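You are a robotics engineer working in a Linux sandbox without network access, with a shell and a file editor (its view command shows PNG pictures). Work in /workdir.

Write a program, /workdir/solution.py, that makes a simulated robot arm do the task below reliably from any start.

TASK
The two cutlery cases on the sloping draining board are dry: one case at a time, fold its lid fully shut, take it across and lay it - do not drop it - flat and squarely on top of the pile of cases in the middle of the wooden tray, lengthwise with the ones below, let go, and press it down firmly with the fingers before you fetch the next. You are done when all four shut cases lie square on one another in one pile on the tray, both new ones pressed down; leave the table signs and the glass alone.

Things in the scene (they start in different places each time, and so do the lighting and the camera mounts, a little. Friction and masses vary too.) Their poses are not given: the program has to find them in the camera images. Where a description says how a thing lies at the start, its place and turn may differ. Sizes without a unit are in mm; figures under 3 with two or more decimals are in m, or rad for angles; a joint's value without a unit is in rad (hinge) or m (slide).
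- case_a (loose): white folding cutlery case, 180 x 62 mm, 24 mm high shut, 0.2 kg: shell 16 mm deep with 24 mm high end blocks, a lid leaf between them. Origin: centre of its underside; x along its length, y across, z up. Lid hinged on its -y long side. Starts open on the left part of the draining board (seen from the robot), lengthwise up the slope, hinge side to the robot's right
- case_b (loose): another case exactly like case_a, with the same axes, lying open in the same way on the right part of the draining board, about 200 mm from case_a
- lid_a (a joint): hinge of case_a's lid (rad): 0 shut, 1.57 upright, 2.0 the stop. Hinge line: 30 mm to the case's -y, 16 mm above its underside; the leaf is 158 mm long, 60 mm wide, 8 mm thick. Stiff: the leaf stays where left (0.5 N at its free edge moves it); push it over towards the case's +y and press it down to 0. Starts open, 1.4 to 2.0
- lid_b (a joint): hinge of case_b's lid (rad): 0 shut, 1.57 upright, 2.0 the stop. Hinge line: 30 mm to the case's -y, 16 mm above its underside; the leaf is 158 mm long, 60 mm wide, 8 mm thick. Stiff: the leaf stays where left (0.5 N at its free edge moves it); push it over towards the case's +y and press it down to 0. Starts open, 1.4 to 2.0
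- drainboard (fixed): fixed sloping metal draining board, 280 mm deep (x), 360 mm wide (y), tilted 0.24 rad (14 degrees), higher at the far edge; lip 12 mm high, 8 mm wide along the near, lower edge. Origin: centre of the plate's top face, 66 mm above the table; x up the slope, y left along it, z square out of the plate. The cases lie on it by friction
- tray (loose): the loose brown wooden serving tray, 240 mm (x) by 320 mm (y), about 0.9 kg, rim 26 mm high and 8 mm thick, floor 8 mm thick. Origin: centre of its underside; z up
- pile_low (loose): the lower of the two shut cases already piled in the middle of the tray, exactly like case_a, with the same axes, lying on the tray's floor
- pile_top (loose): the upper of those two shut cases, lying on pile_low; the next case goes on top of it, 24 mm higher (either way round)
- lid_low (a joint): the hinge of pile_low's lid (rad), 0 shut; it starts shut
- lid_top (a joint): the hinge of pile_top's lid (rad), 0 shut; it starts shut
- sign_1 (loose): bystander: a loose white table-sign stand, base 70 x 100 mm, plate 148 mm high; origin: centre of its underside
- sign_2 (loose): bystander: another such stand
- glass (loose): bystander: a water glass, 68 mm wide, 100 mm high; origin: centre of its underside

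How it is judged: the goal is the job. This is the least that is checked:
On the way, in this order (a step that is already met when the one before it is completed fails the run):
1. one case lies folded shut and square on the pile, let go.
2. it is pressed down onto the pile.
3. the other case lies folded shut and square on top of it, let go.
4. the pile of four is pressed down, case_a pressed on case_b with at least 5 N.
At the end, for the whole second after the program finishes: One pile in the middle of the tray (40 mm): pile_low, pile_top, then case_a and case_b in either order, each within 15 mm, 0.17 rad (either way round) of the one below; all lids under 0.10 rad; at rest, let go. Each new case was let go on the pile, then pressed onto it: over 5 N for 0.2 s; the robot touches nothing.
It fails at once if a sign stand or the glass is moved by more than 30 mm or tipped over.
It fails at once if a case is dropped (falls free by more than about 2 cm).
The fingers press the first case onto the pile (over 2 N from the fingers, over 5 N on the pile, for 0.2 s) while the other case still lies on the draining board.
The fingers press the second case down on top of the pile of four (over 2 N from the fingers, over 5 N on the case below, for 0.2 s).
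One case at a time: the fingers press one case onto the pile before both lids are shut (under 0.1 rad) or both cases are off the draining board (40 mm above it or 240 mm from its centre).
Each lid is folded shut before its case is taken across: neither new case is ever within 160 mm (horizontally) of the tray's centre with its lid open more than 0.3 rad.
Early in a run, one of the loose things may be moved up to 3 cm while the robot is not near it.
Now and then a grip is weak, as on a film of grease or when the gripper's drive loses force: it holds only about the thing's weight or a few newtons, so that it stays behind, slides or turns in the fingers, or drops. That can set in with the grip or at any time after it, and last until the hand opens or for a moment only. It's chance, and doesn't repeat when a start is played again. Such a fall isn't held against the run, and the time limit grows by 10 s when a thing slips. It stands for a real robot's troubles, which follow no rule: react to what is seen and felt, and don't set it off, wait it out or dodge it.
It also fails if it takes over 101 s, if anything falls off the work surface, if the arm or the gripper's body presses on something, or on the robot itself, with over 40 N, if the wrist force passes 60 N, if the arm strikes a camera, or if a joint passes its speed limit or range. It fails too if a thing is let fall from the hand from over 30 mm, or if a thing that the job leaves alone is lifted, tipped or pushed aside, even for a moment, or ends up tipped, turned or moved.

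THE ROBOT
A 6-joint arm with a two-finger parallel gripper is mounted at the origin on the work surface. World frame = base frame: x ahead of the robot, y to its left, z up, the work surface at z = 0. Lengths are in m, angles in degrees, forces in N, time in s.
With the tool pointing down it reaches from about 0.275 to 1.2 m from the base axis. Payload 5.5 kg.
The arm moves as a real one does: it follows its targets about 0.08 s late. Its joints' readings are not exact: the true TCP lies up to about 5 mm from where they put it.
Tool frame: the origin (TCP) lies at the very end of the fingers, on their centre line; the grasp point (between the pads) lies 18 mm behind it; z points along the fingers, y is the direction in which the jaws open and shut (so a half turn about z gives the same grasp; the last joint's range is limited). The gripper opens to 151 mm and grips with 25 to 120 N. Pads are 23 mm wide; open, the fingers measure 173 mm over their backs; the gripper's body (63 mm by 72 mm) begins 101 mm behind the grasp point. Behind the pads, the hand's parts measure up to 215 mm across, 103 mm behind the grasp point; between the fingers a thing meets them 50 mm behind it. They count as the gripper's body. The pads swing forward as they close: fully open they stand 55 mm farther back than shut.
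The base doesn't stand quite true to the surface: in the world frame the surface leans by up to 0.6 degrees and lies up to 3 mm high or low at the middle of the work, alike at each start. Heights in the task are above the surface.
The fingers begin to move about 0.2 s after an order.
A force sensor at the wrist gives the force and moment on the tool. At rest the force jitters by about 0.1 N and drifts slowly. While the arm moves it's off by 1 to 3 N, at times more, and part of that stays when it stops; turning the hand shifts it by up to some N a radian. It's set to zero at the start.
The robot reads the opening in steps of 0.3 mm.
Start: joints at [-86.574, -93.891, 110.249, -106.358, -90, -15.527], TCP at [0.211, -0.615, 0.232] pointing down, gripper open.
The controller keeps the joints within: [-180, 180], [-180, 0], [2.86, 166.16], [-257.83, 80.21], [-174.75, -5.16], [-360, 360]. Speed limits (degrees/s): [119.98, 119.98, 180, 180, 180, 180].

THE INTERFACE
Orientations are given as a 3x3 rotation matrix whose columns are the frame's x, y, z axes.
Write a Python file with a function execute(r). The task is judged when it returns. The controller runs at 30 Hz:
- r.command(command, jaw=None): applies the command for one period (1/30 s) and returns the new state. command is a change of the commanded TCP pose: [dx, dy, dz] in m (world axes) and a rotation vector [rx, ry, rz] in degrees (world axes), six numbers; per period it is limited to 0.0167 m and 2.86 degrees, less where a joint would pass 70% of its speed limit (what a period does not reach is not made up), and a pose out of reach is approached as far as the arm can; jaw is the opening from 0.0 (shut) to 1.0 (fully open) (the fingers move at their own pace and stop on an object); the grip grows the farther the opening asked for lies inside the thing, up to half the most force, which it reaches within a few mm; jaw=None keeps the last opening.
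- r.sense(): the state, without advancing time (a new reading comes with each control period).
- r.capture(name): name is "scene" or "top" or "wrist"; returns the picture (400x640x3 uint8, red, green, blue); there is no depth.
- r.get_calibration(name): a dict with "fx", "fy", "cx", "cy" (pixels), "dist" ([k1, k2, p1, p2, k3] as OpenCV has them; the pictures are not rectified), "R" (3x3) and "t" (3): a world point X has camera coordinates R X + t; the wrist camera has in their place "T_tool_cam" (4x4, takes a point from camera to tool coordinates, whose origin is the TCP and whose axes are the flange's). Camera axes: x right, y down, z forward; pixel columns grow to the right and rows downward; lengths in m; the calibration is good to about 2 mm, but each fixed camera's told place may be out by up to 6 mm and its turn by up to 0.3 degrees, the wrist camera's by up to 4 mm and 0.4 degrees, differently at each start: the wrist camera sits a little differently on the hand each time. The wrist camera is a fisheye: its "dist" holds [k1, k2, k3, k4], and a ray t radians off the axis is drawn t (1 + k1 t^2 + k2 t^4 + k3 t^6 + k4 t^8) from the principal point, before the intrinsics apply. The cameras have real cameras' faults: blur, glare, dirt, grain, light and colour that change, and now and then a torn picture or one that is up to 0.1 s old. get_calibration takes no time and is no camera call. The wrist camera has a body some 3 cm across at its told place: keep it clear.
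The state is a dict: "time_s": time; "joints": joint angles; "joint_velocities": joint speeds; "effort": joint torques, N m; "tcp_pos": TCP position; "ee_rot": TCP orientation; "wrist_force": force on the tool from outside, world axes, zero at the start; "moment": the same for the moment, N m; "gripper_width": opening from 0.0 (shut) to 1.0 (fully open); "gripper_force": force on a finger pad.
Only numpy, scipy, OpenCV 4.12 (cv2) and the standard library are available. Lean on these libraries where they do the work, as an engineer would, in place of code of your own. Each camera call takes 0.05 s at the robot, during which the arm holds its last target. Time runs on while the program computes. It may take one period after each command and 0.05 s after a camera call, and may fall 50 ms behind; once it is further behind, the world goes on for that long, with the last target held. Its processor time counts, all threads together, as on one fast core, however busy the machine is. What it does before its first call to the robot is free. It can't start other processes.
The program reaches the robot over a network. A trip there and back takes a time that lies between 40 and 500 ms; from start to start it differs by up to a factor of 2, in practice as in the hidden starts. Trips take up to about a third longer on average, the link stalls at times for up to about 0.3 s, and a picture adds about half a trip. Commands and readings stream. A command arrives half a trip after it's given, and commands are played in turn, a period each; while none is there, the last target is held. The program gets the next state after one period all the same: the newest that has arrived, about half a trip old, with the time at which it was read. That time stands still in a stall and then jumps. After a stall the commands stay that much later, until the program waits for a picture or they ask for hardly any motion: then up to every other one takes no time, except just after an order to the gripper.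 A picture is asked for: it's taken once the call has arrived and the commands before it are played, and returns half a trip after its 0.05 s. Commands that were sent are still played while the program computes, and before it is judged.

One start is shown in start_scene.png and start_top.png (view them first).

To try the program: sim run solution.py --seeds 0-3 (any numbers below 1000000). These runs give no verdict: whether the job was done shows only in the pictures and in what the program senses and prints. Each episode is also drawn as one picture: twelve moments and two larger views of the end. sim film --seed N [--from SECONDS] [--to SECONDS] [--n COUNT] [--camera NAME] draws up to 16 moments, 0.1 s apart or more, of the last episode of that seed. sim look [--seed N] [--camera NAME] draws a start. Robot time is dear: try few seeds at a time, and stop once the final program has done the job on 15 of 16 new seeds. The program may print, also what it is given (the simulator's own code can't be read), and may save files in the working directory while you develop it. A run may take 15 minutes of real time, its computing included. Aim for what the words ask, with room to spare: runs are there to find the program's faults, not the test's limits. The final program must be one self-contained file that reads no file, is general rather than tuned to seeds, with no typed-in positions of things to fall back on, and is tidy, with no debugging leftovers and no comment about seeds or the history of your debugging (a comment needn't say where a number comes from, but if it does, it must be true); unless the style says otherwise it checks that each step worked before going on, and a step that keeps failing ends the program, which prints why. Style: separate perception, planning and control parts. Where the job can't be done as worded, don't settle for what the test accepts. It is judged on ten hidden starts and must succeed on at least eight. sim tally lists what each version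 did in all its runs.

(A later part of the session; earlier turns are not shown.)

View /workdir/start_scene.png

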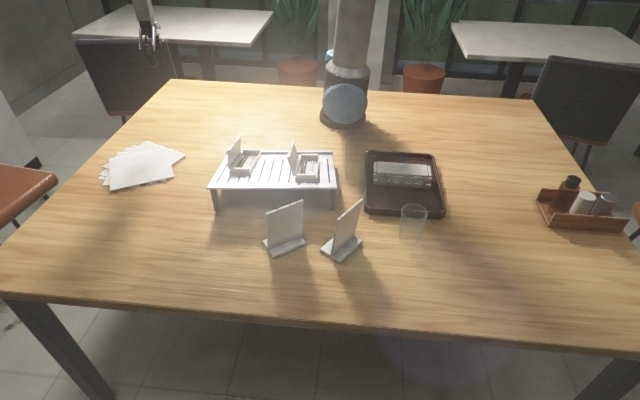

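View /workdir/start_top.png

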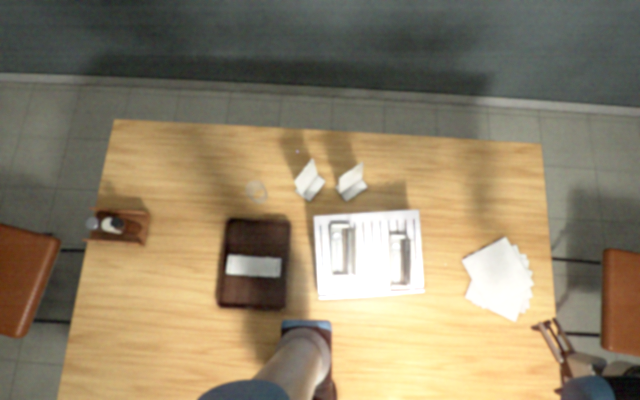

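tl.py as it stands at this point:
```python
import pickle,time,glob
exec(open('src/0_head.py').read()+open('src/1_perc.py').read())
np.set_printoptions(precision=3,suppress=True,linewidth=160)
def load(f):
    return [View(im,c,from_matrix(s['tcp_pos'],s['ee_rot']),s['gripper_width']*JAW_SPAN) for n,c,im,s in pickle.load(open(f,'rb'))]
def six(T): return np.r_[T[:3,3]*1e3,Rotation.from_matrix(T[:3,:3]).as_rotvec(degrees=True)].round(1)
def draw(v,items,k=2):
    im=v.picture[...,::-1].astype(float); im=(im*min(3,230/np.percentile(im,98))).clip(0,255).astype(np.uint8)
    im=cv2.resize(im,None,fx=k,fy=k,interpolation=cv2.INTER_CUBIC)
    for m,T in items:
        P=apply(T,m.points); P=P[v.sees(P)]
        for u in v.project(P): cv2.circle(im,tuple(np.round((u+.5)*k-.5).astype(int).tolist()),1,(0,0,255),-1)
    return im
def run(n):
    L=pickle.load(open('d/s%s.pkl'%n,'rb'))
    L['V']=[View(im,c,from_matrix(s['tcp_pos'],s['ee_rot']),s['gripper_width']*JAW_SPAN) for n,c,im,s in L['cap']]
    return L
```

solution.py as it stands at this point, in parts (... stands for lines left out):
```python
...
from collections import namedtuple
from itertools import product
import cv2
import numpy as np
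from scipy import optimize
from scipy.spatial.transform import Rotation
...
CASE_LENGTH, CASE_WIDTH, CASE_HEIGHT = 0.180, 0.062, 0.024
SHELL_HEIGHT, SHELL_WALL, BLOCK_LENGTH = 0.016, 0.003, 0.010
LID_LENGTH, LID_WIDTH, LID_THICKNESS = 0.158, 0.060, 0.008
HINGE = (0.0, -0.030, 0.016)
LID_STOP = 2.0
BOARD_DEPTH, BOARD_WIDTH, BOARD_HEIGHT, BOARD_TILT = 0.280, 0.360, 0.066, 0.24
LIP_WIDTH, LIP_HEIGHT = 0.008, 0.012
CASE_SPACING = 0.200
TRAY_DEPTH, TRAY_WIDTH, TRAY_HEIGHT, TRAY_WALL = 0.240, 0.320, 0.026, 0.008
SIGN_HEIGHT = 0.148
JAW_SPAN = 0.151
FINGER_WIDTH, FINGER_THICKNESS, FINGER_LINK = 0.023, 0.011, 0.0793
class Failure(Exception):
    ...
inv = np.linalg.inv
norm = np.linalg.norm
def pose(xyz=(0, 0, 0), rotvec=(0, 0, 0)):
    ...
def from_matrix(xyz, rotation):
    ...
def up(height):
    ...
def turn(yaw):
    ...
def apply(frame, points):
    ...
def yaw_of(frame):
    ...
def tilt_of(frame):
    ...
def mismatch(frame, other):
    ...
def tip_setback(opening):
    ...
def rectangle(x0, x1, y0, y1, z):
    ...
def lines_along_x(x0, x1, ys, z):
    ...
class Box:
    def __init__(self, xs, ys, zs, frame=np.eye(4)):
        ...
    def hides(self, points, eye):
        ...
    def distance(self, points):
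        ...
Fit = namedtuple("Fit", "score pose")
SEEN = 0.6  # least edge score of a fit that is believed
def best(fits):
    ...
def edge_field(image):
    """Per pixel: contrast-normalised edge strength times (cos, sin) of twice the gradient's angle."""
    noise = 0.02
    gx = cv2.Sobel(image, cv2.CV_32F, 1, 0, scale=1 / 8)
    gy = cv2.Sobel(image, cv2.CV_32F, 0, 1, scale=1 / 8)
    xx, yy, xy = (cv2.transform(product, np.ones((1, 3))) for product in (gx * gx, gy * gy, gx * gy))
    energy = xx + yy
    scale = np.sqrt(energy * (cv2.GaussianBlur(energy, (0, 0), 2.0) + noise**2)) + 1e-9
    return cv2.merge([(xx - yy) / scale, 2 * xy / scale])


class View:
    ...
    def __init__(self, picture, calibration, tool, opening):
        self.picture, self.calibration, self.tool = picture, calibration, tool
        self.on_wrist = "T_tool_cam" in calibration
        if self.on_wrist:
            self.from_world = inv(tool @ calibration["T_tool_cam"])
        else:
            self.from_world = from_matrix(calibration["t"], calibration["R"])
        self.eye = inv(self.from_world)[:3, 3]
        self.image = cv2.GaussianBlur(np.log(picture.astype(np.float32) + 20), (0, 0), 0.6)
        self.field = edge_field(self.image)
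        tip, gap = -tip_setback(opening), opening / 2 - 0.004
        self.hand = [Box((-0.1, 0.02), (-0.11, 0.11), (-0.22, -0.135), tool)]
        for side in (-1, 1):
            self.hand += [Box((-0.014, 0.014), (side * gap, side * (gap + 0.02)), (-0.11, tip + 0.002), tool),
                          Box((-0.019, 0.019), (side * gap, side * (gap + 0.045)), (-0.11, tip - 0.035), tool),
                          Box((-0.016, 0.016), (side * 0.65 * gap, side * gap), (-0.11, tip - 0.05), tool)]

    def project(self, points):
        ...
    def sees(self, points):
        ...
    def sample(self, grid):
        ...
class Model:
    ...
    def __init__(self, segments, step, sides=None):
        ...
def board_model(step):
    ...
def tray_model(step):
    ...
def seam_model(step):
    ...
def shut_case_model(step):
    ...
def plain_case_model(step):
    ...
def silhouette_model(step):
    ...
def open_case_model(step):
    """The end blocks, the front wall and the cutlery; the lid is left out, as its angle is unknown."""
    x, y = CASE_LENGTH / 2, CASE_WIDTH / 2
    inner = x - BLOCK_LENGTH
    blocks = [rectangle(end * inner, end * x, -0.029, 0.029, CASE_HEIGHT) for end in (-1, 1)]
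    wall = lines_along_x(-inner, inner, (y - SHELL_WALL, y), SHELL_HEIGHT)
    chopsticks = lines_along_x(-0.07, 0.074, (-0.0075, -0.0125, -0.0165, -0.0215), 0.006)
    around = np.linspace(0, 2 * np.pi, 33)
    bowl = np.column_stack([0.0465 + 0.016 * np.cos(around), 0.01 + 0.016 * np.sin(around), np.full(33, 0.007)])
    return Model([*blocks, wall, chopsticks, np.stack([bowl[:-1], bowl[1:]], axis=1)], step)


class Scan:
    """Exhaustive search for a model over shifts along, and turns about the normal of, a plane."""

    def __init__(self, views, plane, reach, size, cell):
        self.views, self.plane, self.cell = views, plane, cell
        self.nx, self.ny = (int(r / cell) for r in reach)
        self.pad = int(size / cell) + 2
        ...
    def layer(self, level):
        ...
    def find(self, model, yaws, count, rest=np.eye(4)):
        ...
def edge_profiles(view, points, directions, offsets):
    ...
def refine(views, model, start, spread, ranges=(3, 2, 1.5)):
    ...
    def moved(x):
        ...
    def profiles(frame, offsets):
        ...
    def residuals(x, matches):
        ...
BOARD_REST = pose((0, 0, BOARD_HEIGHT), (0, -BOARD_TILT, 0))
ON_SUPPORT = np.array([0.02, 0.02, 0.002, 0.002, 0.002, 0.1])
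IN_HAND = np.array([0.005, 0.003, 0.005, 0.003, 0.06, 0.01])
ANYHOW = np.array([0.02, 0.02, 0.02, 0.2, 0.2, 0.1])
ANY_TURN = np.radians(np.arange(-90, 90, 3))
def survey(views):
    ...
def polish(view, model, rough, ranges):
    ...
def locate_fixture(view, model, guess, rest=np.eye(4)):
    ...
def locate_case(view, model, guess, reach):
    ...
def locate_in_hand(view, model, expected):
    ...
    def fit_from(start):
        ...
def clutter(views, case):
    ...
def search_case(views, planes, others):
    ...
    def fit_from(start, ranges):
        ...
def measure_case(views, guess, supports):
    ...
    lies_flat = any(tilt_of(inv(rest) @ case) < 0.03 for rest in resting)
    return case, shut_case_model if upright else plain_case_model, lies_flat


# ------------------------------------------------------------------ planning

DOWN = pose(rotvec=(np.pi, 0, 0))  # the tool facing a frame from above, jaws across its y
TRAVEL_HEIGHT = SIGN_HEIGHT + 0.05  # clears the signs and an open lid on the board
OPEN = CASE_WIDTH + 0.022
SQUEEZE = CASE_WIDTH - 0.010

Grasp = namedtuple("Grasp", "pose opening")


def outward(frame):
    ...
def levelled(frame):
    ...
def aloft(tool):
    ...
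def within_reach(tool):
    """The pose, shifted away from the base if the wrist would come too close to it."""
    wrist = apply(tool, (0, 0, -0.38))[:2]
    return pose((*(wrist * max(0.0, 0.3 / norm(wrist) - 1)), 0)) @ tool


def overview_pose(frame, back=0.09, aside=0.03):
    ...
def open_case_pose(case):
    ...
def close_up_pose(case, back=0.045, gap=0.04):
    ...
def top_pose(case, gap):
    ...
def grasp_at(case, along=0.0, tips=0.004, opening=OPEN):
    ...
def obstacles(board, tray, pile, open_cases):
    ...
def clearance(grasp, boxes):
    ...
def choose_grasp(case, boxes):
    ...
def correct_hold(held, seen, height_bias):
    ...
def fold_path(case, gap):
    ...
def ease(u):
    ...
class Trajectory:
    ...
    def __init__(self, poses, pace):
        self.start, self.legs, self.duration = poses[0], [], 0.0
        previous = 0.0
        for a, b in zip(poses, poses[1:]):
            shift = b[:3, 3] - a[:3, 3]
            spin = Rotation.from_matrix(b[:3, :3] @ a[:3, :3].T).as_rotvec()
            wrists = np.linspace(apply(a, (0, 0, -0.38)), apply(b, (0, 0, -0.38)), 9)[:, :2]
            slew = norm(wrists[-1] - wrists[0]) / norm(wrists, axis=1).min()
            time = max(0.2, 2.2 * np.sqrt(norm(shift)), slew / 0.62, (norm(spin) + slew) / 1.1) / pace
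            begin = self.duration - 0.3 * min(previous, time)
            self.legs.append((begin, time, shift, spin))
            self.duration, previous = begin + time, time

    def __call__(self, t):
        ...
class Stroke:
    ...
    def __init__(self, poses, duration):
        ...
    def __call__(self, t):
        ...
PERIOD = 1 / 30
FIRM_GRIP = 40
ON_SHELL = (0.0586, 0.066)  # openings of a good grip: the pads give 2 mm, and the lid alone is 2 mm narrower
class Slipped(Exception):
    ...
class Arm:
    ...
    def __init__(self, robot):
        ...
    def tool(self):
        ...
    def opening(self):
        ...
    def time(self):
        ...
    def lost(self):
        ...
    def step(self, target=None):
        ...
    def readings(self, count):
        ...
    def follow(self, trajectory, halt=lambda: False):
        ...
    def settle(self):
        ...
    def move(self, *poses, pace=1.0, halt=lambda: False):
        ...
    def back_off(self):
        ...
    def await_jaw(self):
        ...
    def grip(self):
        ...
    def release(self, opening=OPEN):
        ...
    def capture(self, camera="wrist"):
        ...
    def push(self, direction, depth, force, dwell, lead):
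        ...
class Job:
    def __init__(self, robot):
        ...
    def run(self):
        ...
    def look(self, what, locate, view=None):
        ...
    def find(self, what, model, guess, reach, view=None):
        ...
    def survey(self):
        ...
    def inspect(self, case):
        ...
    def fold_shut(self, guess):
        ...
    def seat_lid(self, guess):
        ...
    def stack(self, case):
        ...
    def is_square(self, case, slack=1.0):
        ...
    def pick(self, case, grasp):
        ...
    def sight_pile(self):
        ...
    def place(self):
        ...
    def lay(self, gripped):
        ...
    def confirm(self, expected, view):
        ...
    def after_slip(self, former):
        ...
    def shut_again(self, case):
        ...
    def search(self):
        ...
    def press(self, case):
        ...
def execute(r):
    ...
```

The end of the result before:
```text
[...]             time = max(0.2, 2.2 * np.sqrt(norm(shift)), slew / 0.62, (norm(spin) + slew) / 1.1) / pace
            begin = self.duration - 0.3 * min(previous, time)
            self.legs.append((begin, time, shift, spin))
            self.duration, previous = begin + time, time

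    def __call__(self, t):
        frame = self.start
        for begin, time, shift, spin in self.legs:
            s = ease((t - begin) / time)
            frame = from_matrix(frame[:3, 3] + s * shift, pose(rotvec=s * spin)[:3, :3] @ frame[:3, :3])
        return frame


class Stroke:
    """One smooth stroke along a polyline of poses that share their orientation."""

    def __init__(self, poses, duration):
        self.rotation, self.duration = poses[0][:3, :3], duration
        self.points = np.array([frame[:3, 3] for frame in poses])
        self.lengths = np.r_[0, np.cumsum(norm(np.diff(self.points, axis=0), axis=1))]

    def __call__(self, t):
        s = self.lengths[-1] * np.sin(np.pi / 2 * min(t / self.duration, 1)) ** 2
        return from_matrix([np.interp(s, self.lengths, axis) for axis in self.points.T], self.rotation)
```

```bash
cd /workdir; python3 - <<'E'
s=open('src/1_perc.py').read()
s=s.replace("self.picture, self.calibration, self.tool = picture, calibration, tool","self.calibration, self.tool = calibration, tool")
s=s.replace("cv2.transform(product, np.ones((1, 3))) for product in","cv2.transform(term, np.ones((1, 3))) for term in")
s=s.replace('''    """Exhaustive search for a model over shifts along, and turns about the normal of, a plane."""''','''    """Exhaustive search for a model of radius size over shifts within reach on a plane, and turns on it."""''')
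open('src/1_perc.py','w').write(s)
s=open('src/2_plan.py').read()
s=s.replace("(0, 0, -0.38)","WRIST").replace("TRAVEL_HEIGHT = SIGN","WRIST = (0, 0, -0.38)  # roughly where the wrist joints lie in the tool's frame\nTRAVEL_HEIGHT = SIGN")
open('src/2_plan.py','w').write(s)
E
cat src/*.py > solution.py
cat > ends.py <<'E'
import cv2,sys,glob,numpy as np
o=[]
for n in range(int(sys.argv[1]),int(sys.argv[2])+1):
    a=cv2.imread(glob.glob('pics/film_*_%d.png'%n)[-1]); z=lambda x:cv2.resize(x,(400,225),interpolation=cv2.INTER_CUBIC)
    o.append(np.hstack([np.vstack([z(a[60:172,60:260]),z(a[510:622,960:1160])]),a[675:,100:500]]))
cv2.imwrite('d/m.png',np.vstack([np.hstack(o[i:i+2]) for i in range(0,len(o),2)]))
E
python3 ends.py 200 207; sim film --seed 205 --from 48 --to 66 --n 12 --camera wrist
```

View /workdir/d/m.png

```text
picture: /workdir/pics/part_0_205.png
```

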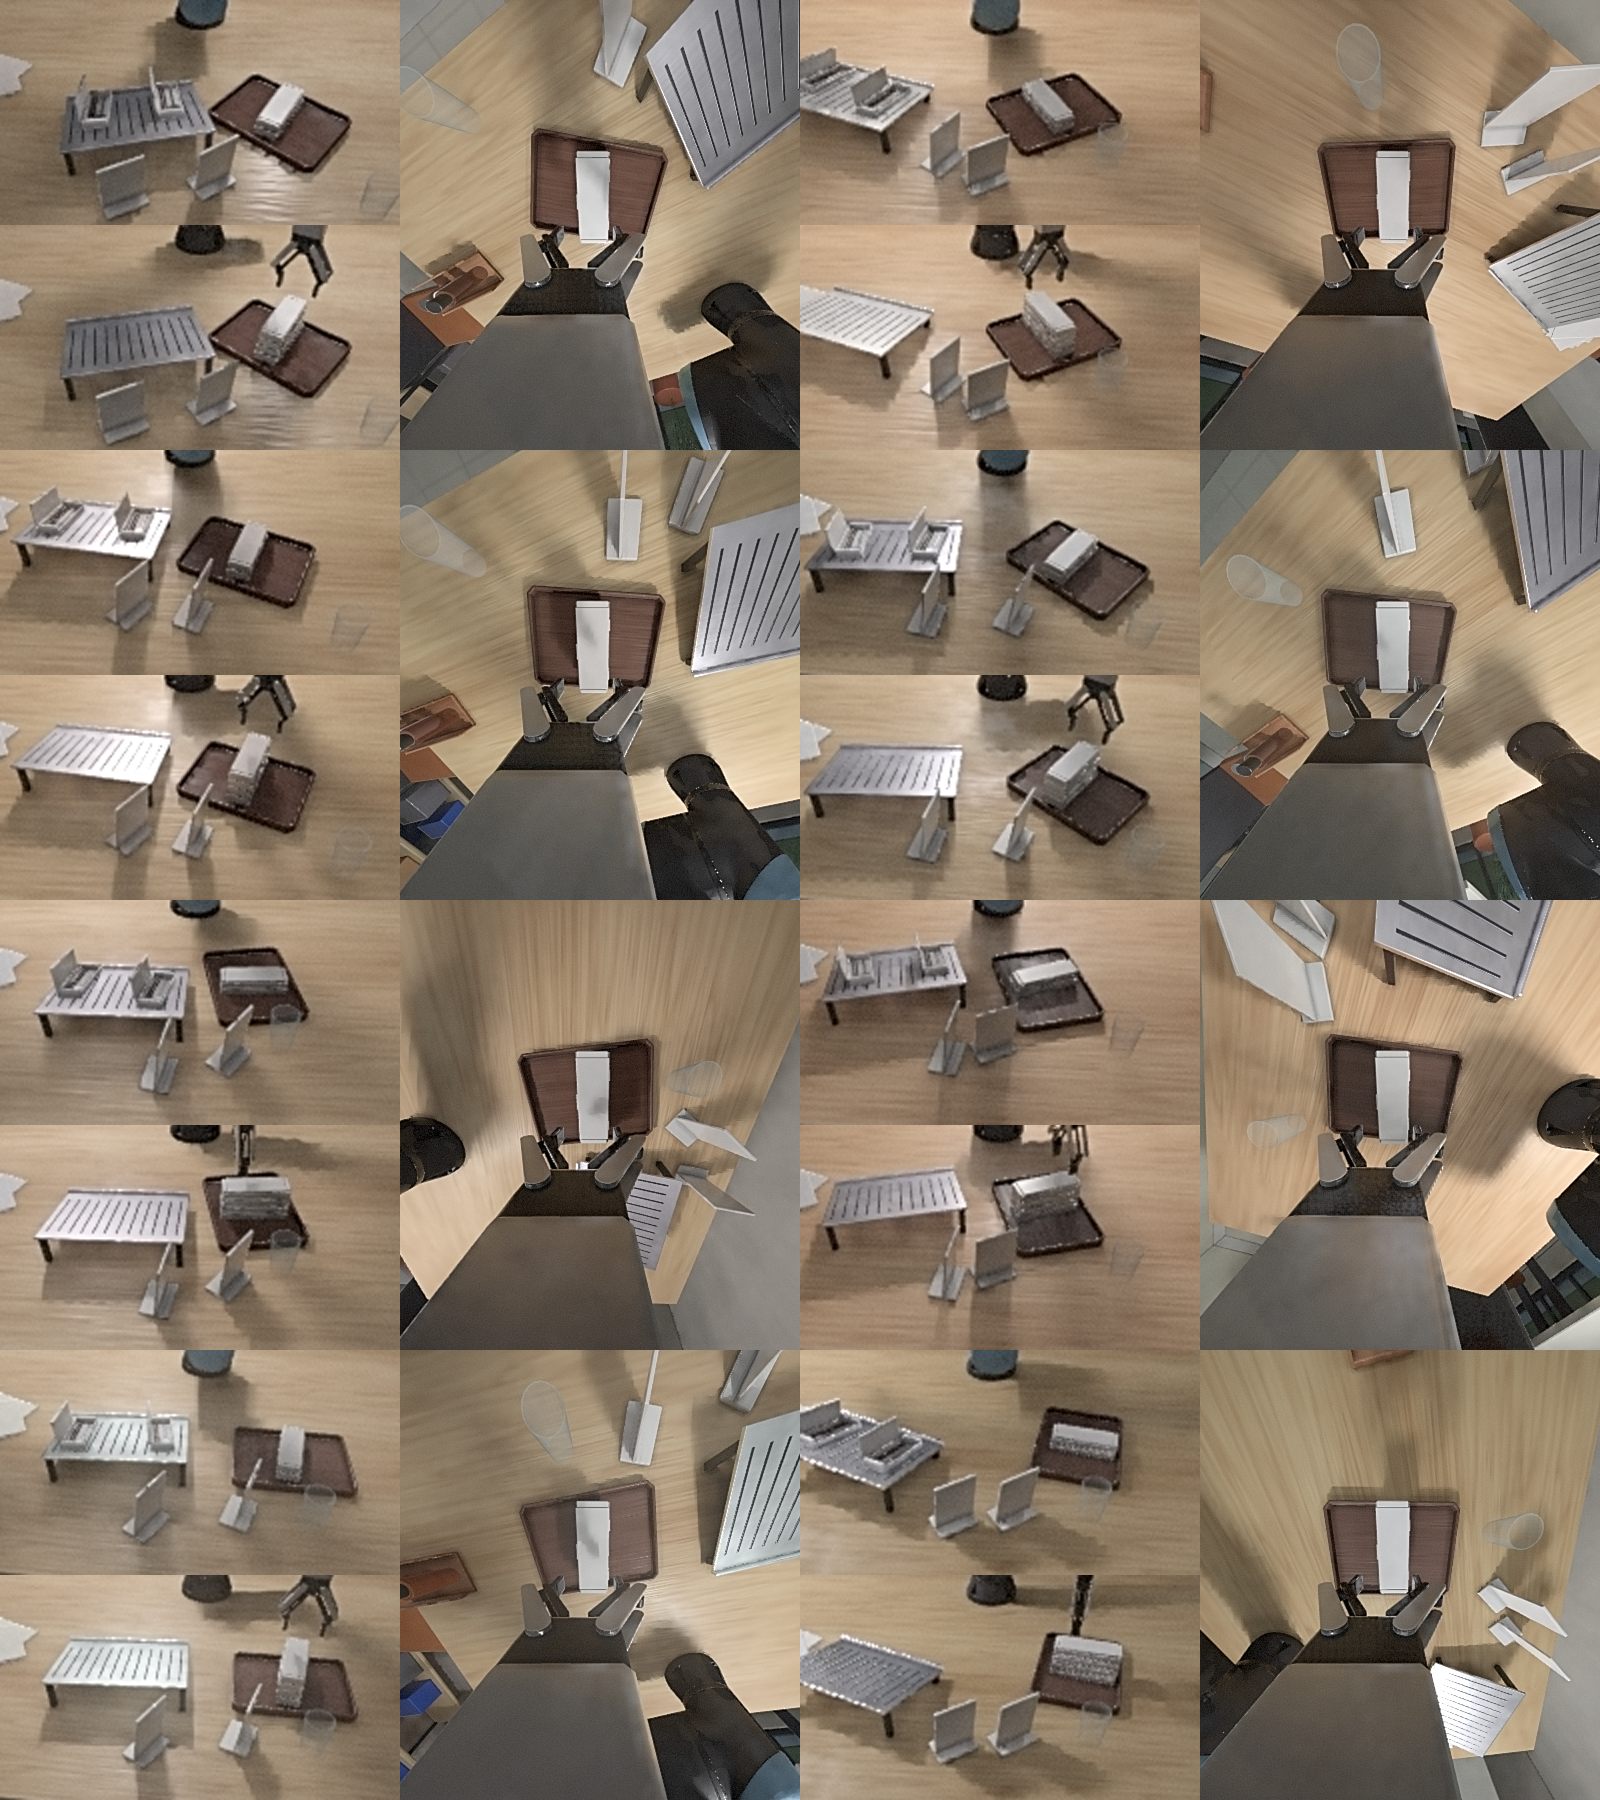

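View /workdir/pics/part_0_205.png

```bash
cd /workdir; sim run solution.py --seeds 300-307 | grep -v -e printed: -e drawn | sed 's/peaks.*limit)//' | tee f2.txt
```

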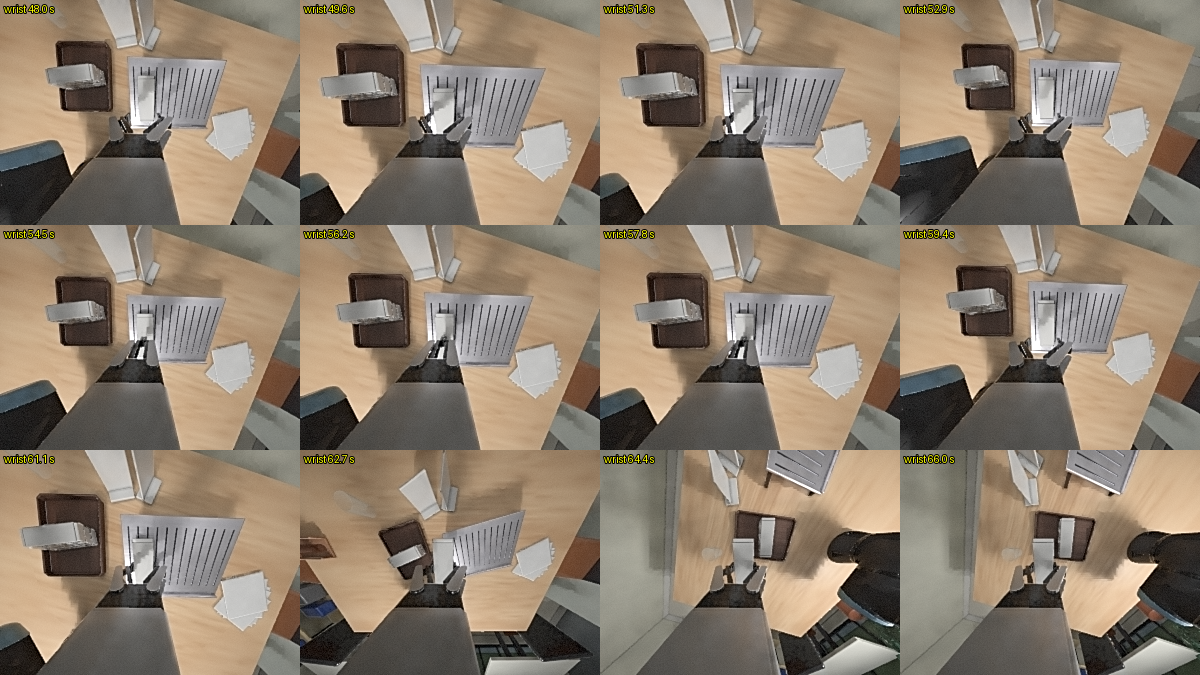

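```text
seed 300: ran (59.98 s, 1.45 s of it while the program computed)
  : {'wrist_N': 19.83, 'joint_speed': 0.56}
    pressed down, 1.1 mm and 0.1 degrees from the case below
    pressed down, 0.7 mm and 0.1 degrees from the case below
    done: both cases are shut, laid square on the pile and pressed down
seed 301: ran (63.02 s, 1.5 s of it while the program computed)
  : {'wrist_N': 25.99, 'joint_speed': 0.46}
    pressed down, 0.4 mm and 0.0 degrees from the case below
    pressed down, 0.5 mm and 0.1 degrees from the case below
    done: both cases are shut, laid square on the pile and pressed down
seed 302: ran (67.86 s, 1.37 s of it while the program computed)
  : {'wrist_N': 27.07, 'joint_speed': 0.65}
    the grip was weak on the way to the pile
    pressed down, 0.7 mm and 0.1 degrees from the case below
    pressed down, 0.4 mm and 0.2 degrees from the case below
    done: both cases are shut, laid square on the pile and pressed down
seed 303: ran (64.48 s, 1.5 s of it while the program computed)
  : {'wrist_N': 31.51, 'joint_speed': 0.51}
    pressed down, 1.4 mm and 0.3 degrees from the case below
    pressed down, 0.8 mm and 0.2 degrees from the case below
    done: both cases are shut, laid square on the pile and pressed down
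seed 304: ran (65.11 s, 1.38 s of it while the program computed)
  : {'wrist_N': 27.28, 'joint_speed': 0.51}
    pressed down, 0.5 mm and 0.5 degrees from the case below
    pressed down, 0.1 mm and 0.1 degrees from the case below
    done: both cases are shut, laid square on the pile and pressed down
seed 305: ran (62.63 s, 1.52 s of it while the program computed)
  : {'wrist_N': 25.76, 'joint_speed': 0.58}
    pressed down, 0.8 mm and 0.3 degrees from the case below
    pressed down, 0.7 mm and 0.0 degrees from the case below
    done: both cases are shut, laid square on the pile and pressed down
seed 306: ran (61.67 s, 1.41 s of it while the program computed)
  : {'wrist_N': 26.57, 'joint_speed': 0.51}
    the grip was weak on the way to the pile
    pressed down, 1.4 mm and 0.2 degrees from the case below
    pressed down, 0.8 mm and 0.2 degrees from the case below
    done: both cases are shut, laid square on the pile and pressed down
seed 307: ran (73.33 s, 1.54 s of it while the program computed)
  : {'wrist_N': 25.35, 'joint_speed': 0.52}
    pressed down, 0.5 mm and 0.0 degrees from the case below
    the grip was weak on the way to the pile
    pressed down, 0.4 mm and 0.3 degrees from the case below
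    done: both cases are shut, laid square on the pile and pressed down
8 run
```

```bash
cd /workdir; sim run solution.py --seeds 308-315 | grep -v -e printed: -e drawn | sed 's/peaks.*limit)//' | tee f3.txt; python3 ends.py 308 315; cp d/m.png d/m2.png; python3 ends.py 300 307; sim tally | tail -8
```

View /workdir/d/m.png

View /workdir/d/m2.png

```text
seed 308: ran (65.54 s, 1.67 s of it while the program computed)
  : {'wrist_N': 30.24, 'joint_speed': 0.55}
    pressed down, 0.6 mm and 0.2 degrees from the case below
    pressed down, 0.2 mm and 0.2 degrees from the case below
    done: both cases are shut, laid square on the pile and pressed down
seed 309: ran (58.97 s, 1.5 s of it while the program computed)
  : {'wrist_N': 27.37, 'joint_speed': 0.43}
    pressed down, 0.1 mm and 0.2 degrees from the case below
    pressed down, 0.1 mm and 0.2 degrees from the case below
    done: both cases are shut, laid square on the pile and pressed down
seed 310: ran (67.54 s, 1.57 s of it while the program computed)
  : {'wrist_N': 21.8, 'joint_speed': 0.54}
    pressed down, 0.8 mm and 0.4 degrees from the case below
    pressed down, 0.8 mm and 0.1 degrees from the case below
    done: both cases are shut, laid square on the pile and pressed down
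seed 311: ran (61.35 s, 1.52 s of it while the program computed)
  : {'wrist_N': 24.6, 'joint_speed': 0.52}
    pressed down, 0.6 mm and 0.2 degrees from the case below
    pressed down, 0.7 mm and 0.1 degrees from the case below
    done: both cases are shut, laid square on the pile and pressed down
seed 312: ran (66.85 s, 1.43 s of it while the program computed)
  : {'wrist_N': 33.4, 'joint_speed': 0.4}
    pressed down, 0.2 mm and 0.0 degrees from the case below
    pressed down, 0.4 mm and 0.0 degrees from the case below
    done: both cases are shut, laid square on the pile and pressed down
seed 313: ran (60.71 s, 1.27 s of it while the program computed)
  : {'wrist_N': 28.84, 'joint_speed': 0.38}
    pressed down, 0.4 mm and 0.1 degrees from the case below
    pressed down, 0.6 mm and 0.4 degrees from the case below
    done: both cases are shut, laid square on the pile and pressed down
seed 314: ran (71.06 s, 1.5 s of it while the program computed)
  : {'wrist_N': 22.91, 'joint_speed': 0.45}
    pressed down, 0.8 mm and 0.1 degrees from the case below
    the grip was weak on the way to the pile
    pressed down, 1.0 mm and 0.2 degrees from the case below
    done: both cases are shut, laid square on the pile and pressed down
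seed 315: ran (62.39 s, 1.49 s of it while the program computed)
  : {'wrist_N': 32.21, 'joint_speed': 0.4}
    pressed down, 0.6 mm and 0.0 degrees from the case below
    pressed down, 0.8 mm and 0.4 degrees from the case below
    done: both cases are shut, laid square on the pile and pressed down
8 run
version 11, dev.py: 1 runs, on seeds 13; peak wrist force 21 N, highest fall 69 mm, largest shift of a thing to be left alone 0 mm
version 12, dev.py: 1 runs, on seeds 15; peak wrist force 59 N, highest fall 17 mm, largest shift of a thing to be left alone 0 mm
version 13, dev.py: 1 runs, on seeds 13; peak wrist force 26 N, highest fall 27 mm, largest shift of a thing to be left alone 0 mm
version 14, dev.py: 1 runs, on seeds 15; peak wrist force 34 N, highest fall 71 mm, largest shift of a thing to be left alone 0 mm
version 15, dev.py: 1 runs, on seeds 16; peak wrist force 27 N, highest fall 144 mm, largest shift of a thing to be left alone 0 mm
version 16, dev.py: 6 runs, on seeds 100-105; peak wrist force 27 N, highest fall 0 mm, largest shift of a thing to be left alone 0 mm
version 17, solution.py: 8 runs, on seeds 200-207; peak wrist force 32 N, highest fall 0 mm, largest shift of a thing to be left alone 0 mm
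version 18, solution.py as it stands: 16 runs, on seeds 300-315; peak wrist force 33 N, highest fall 0 mm, largest shift of a thing to be left alone 0 mm
```

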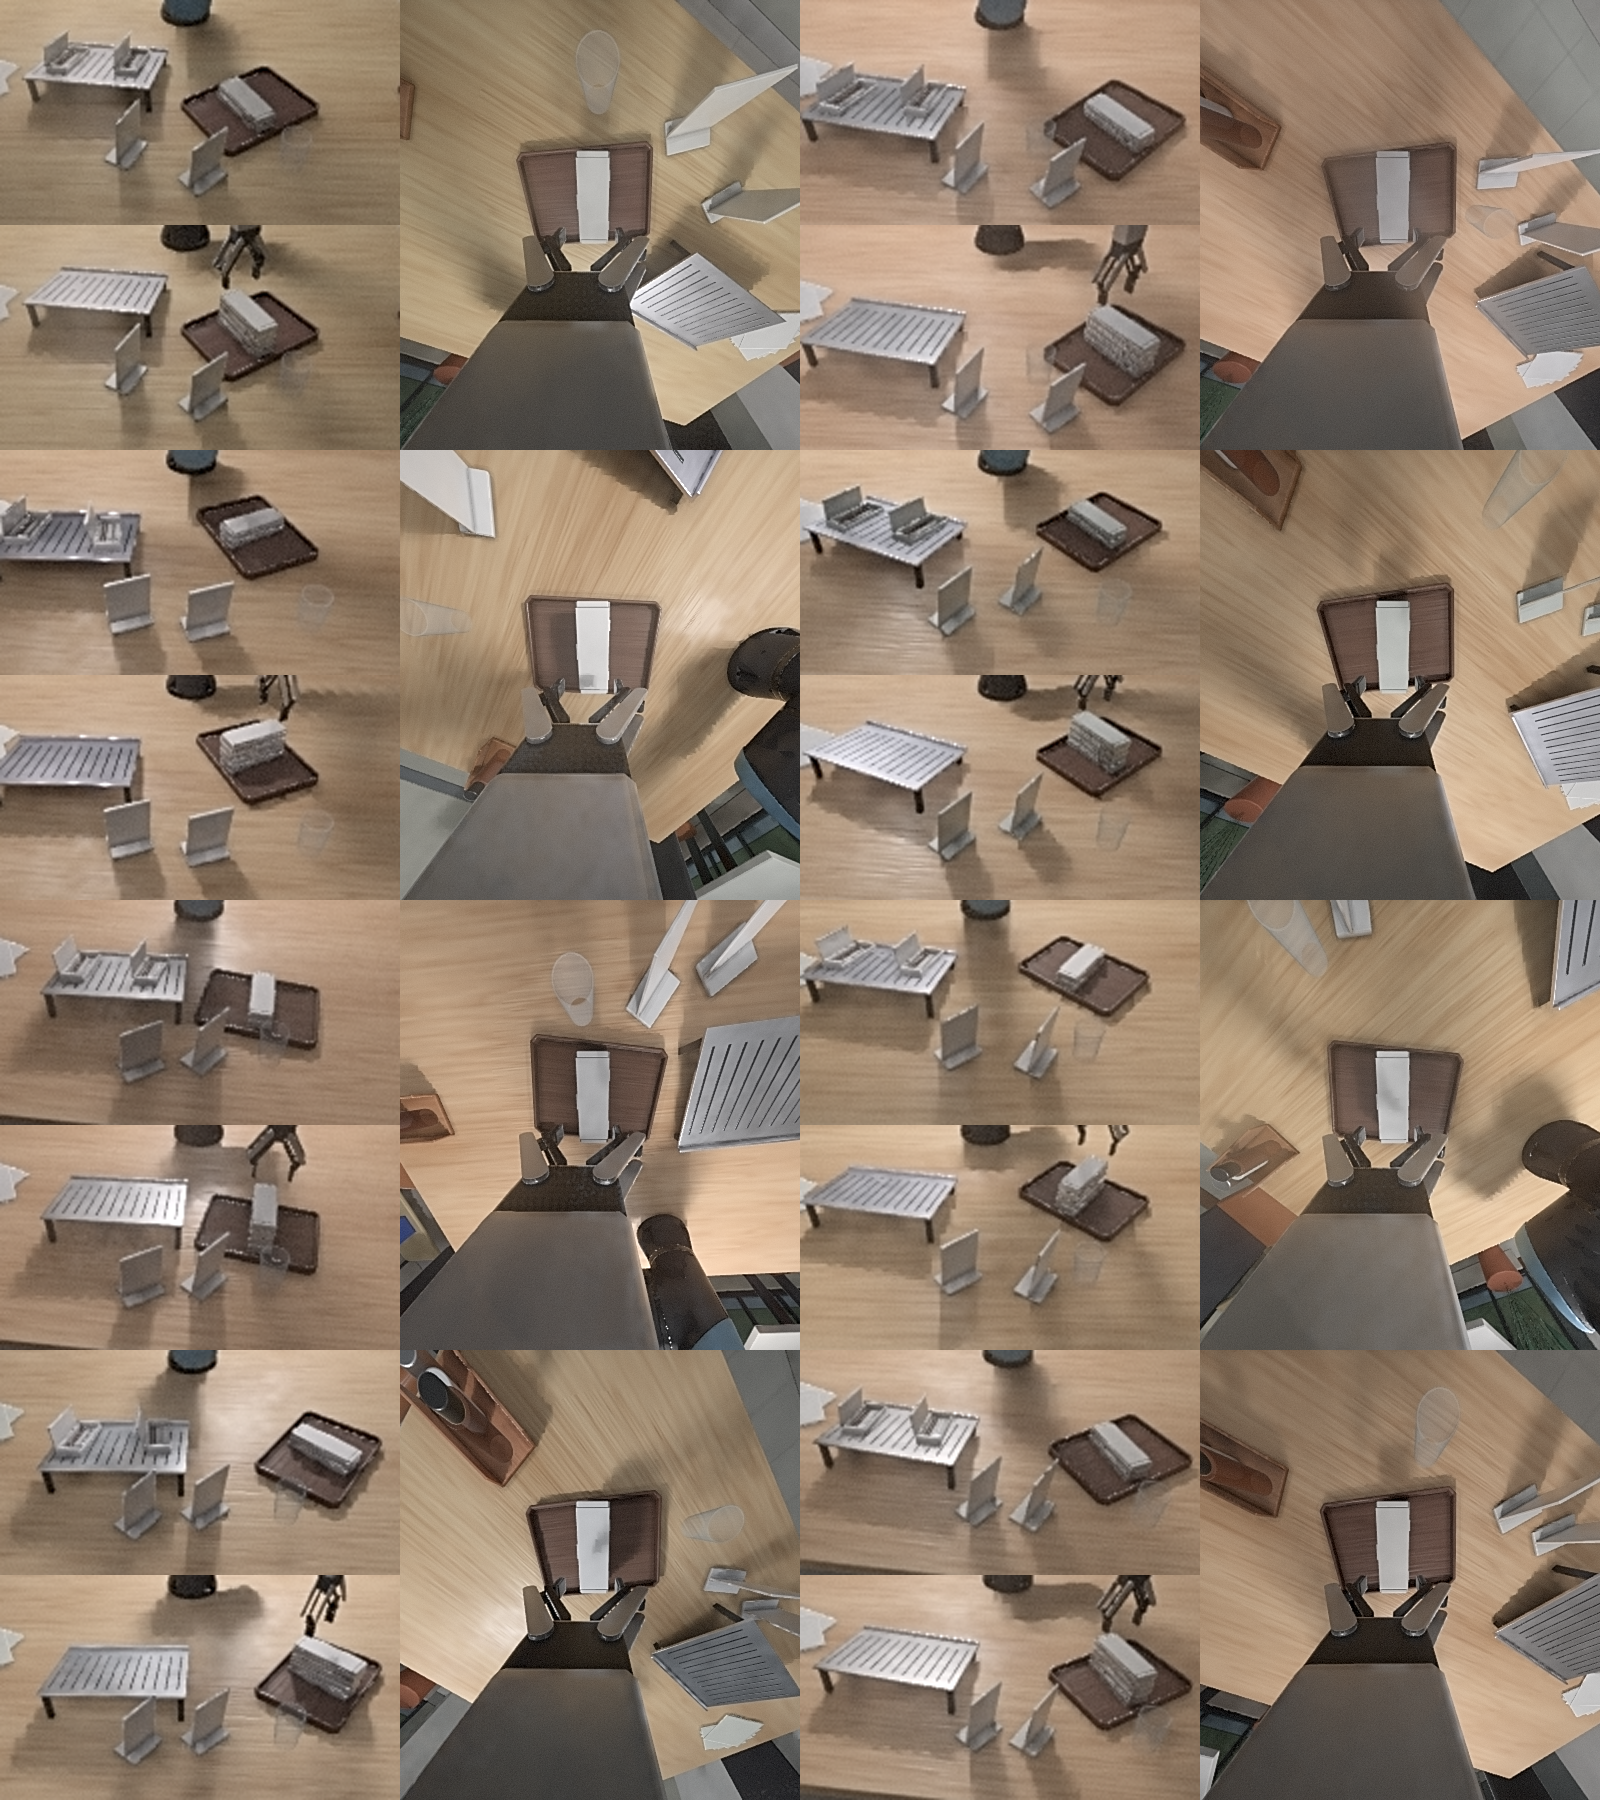

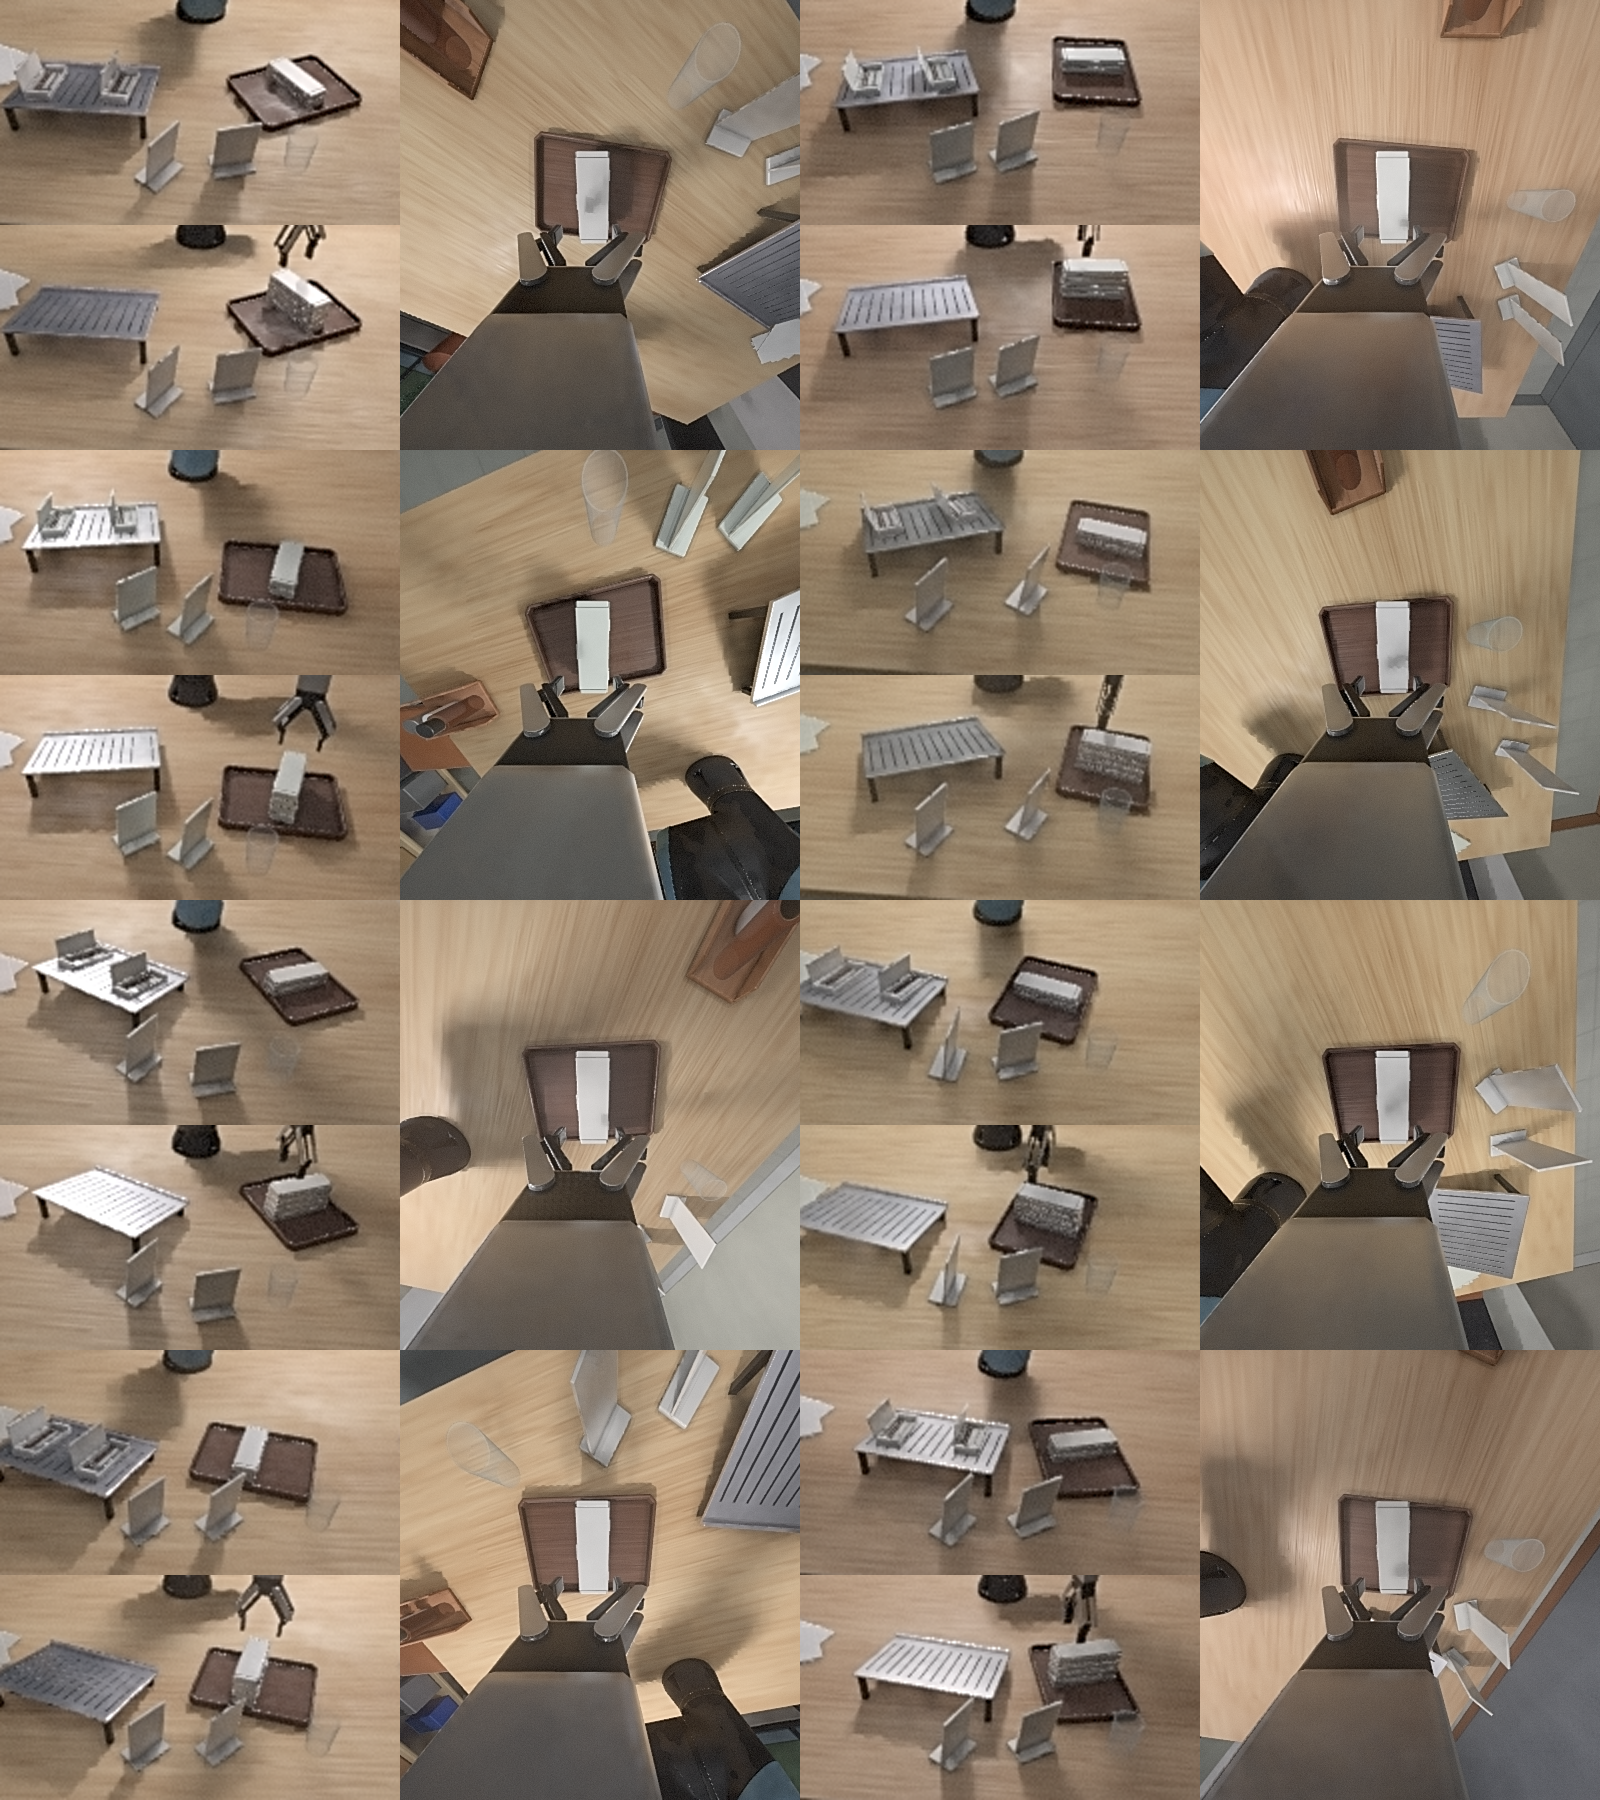

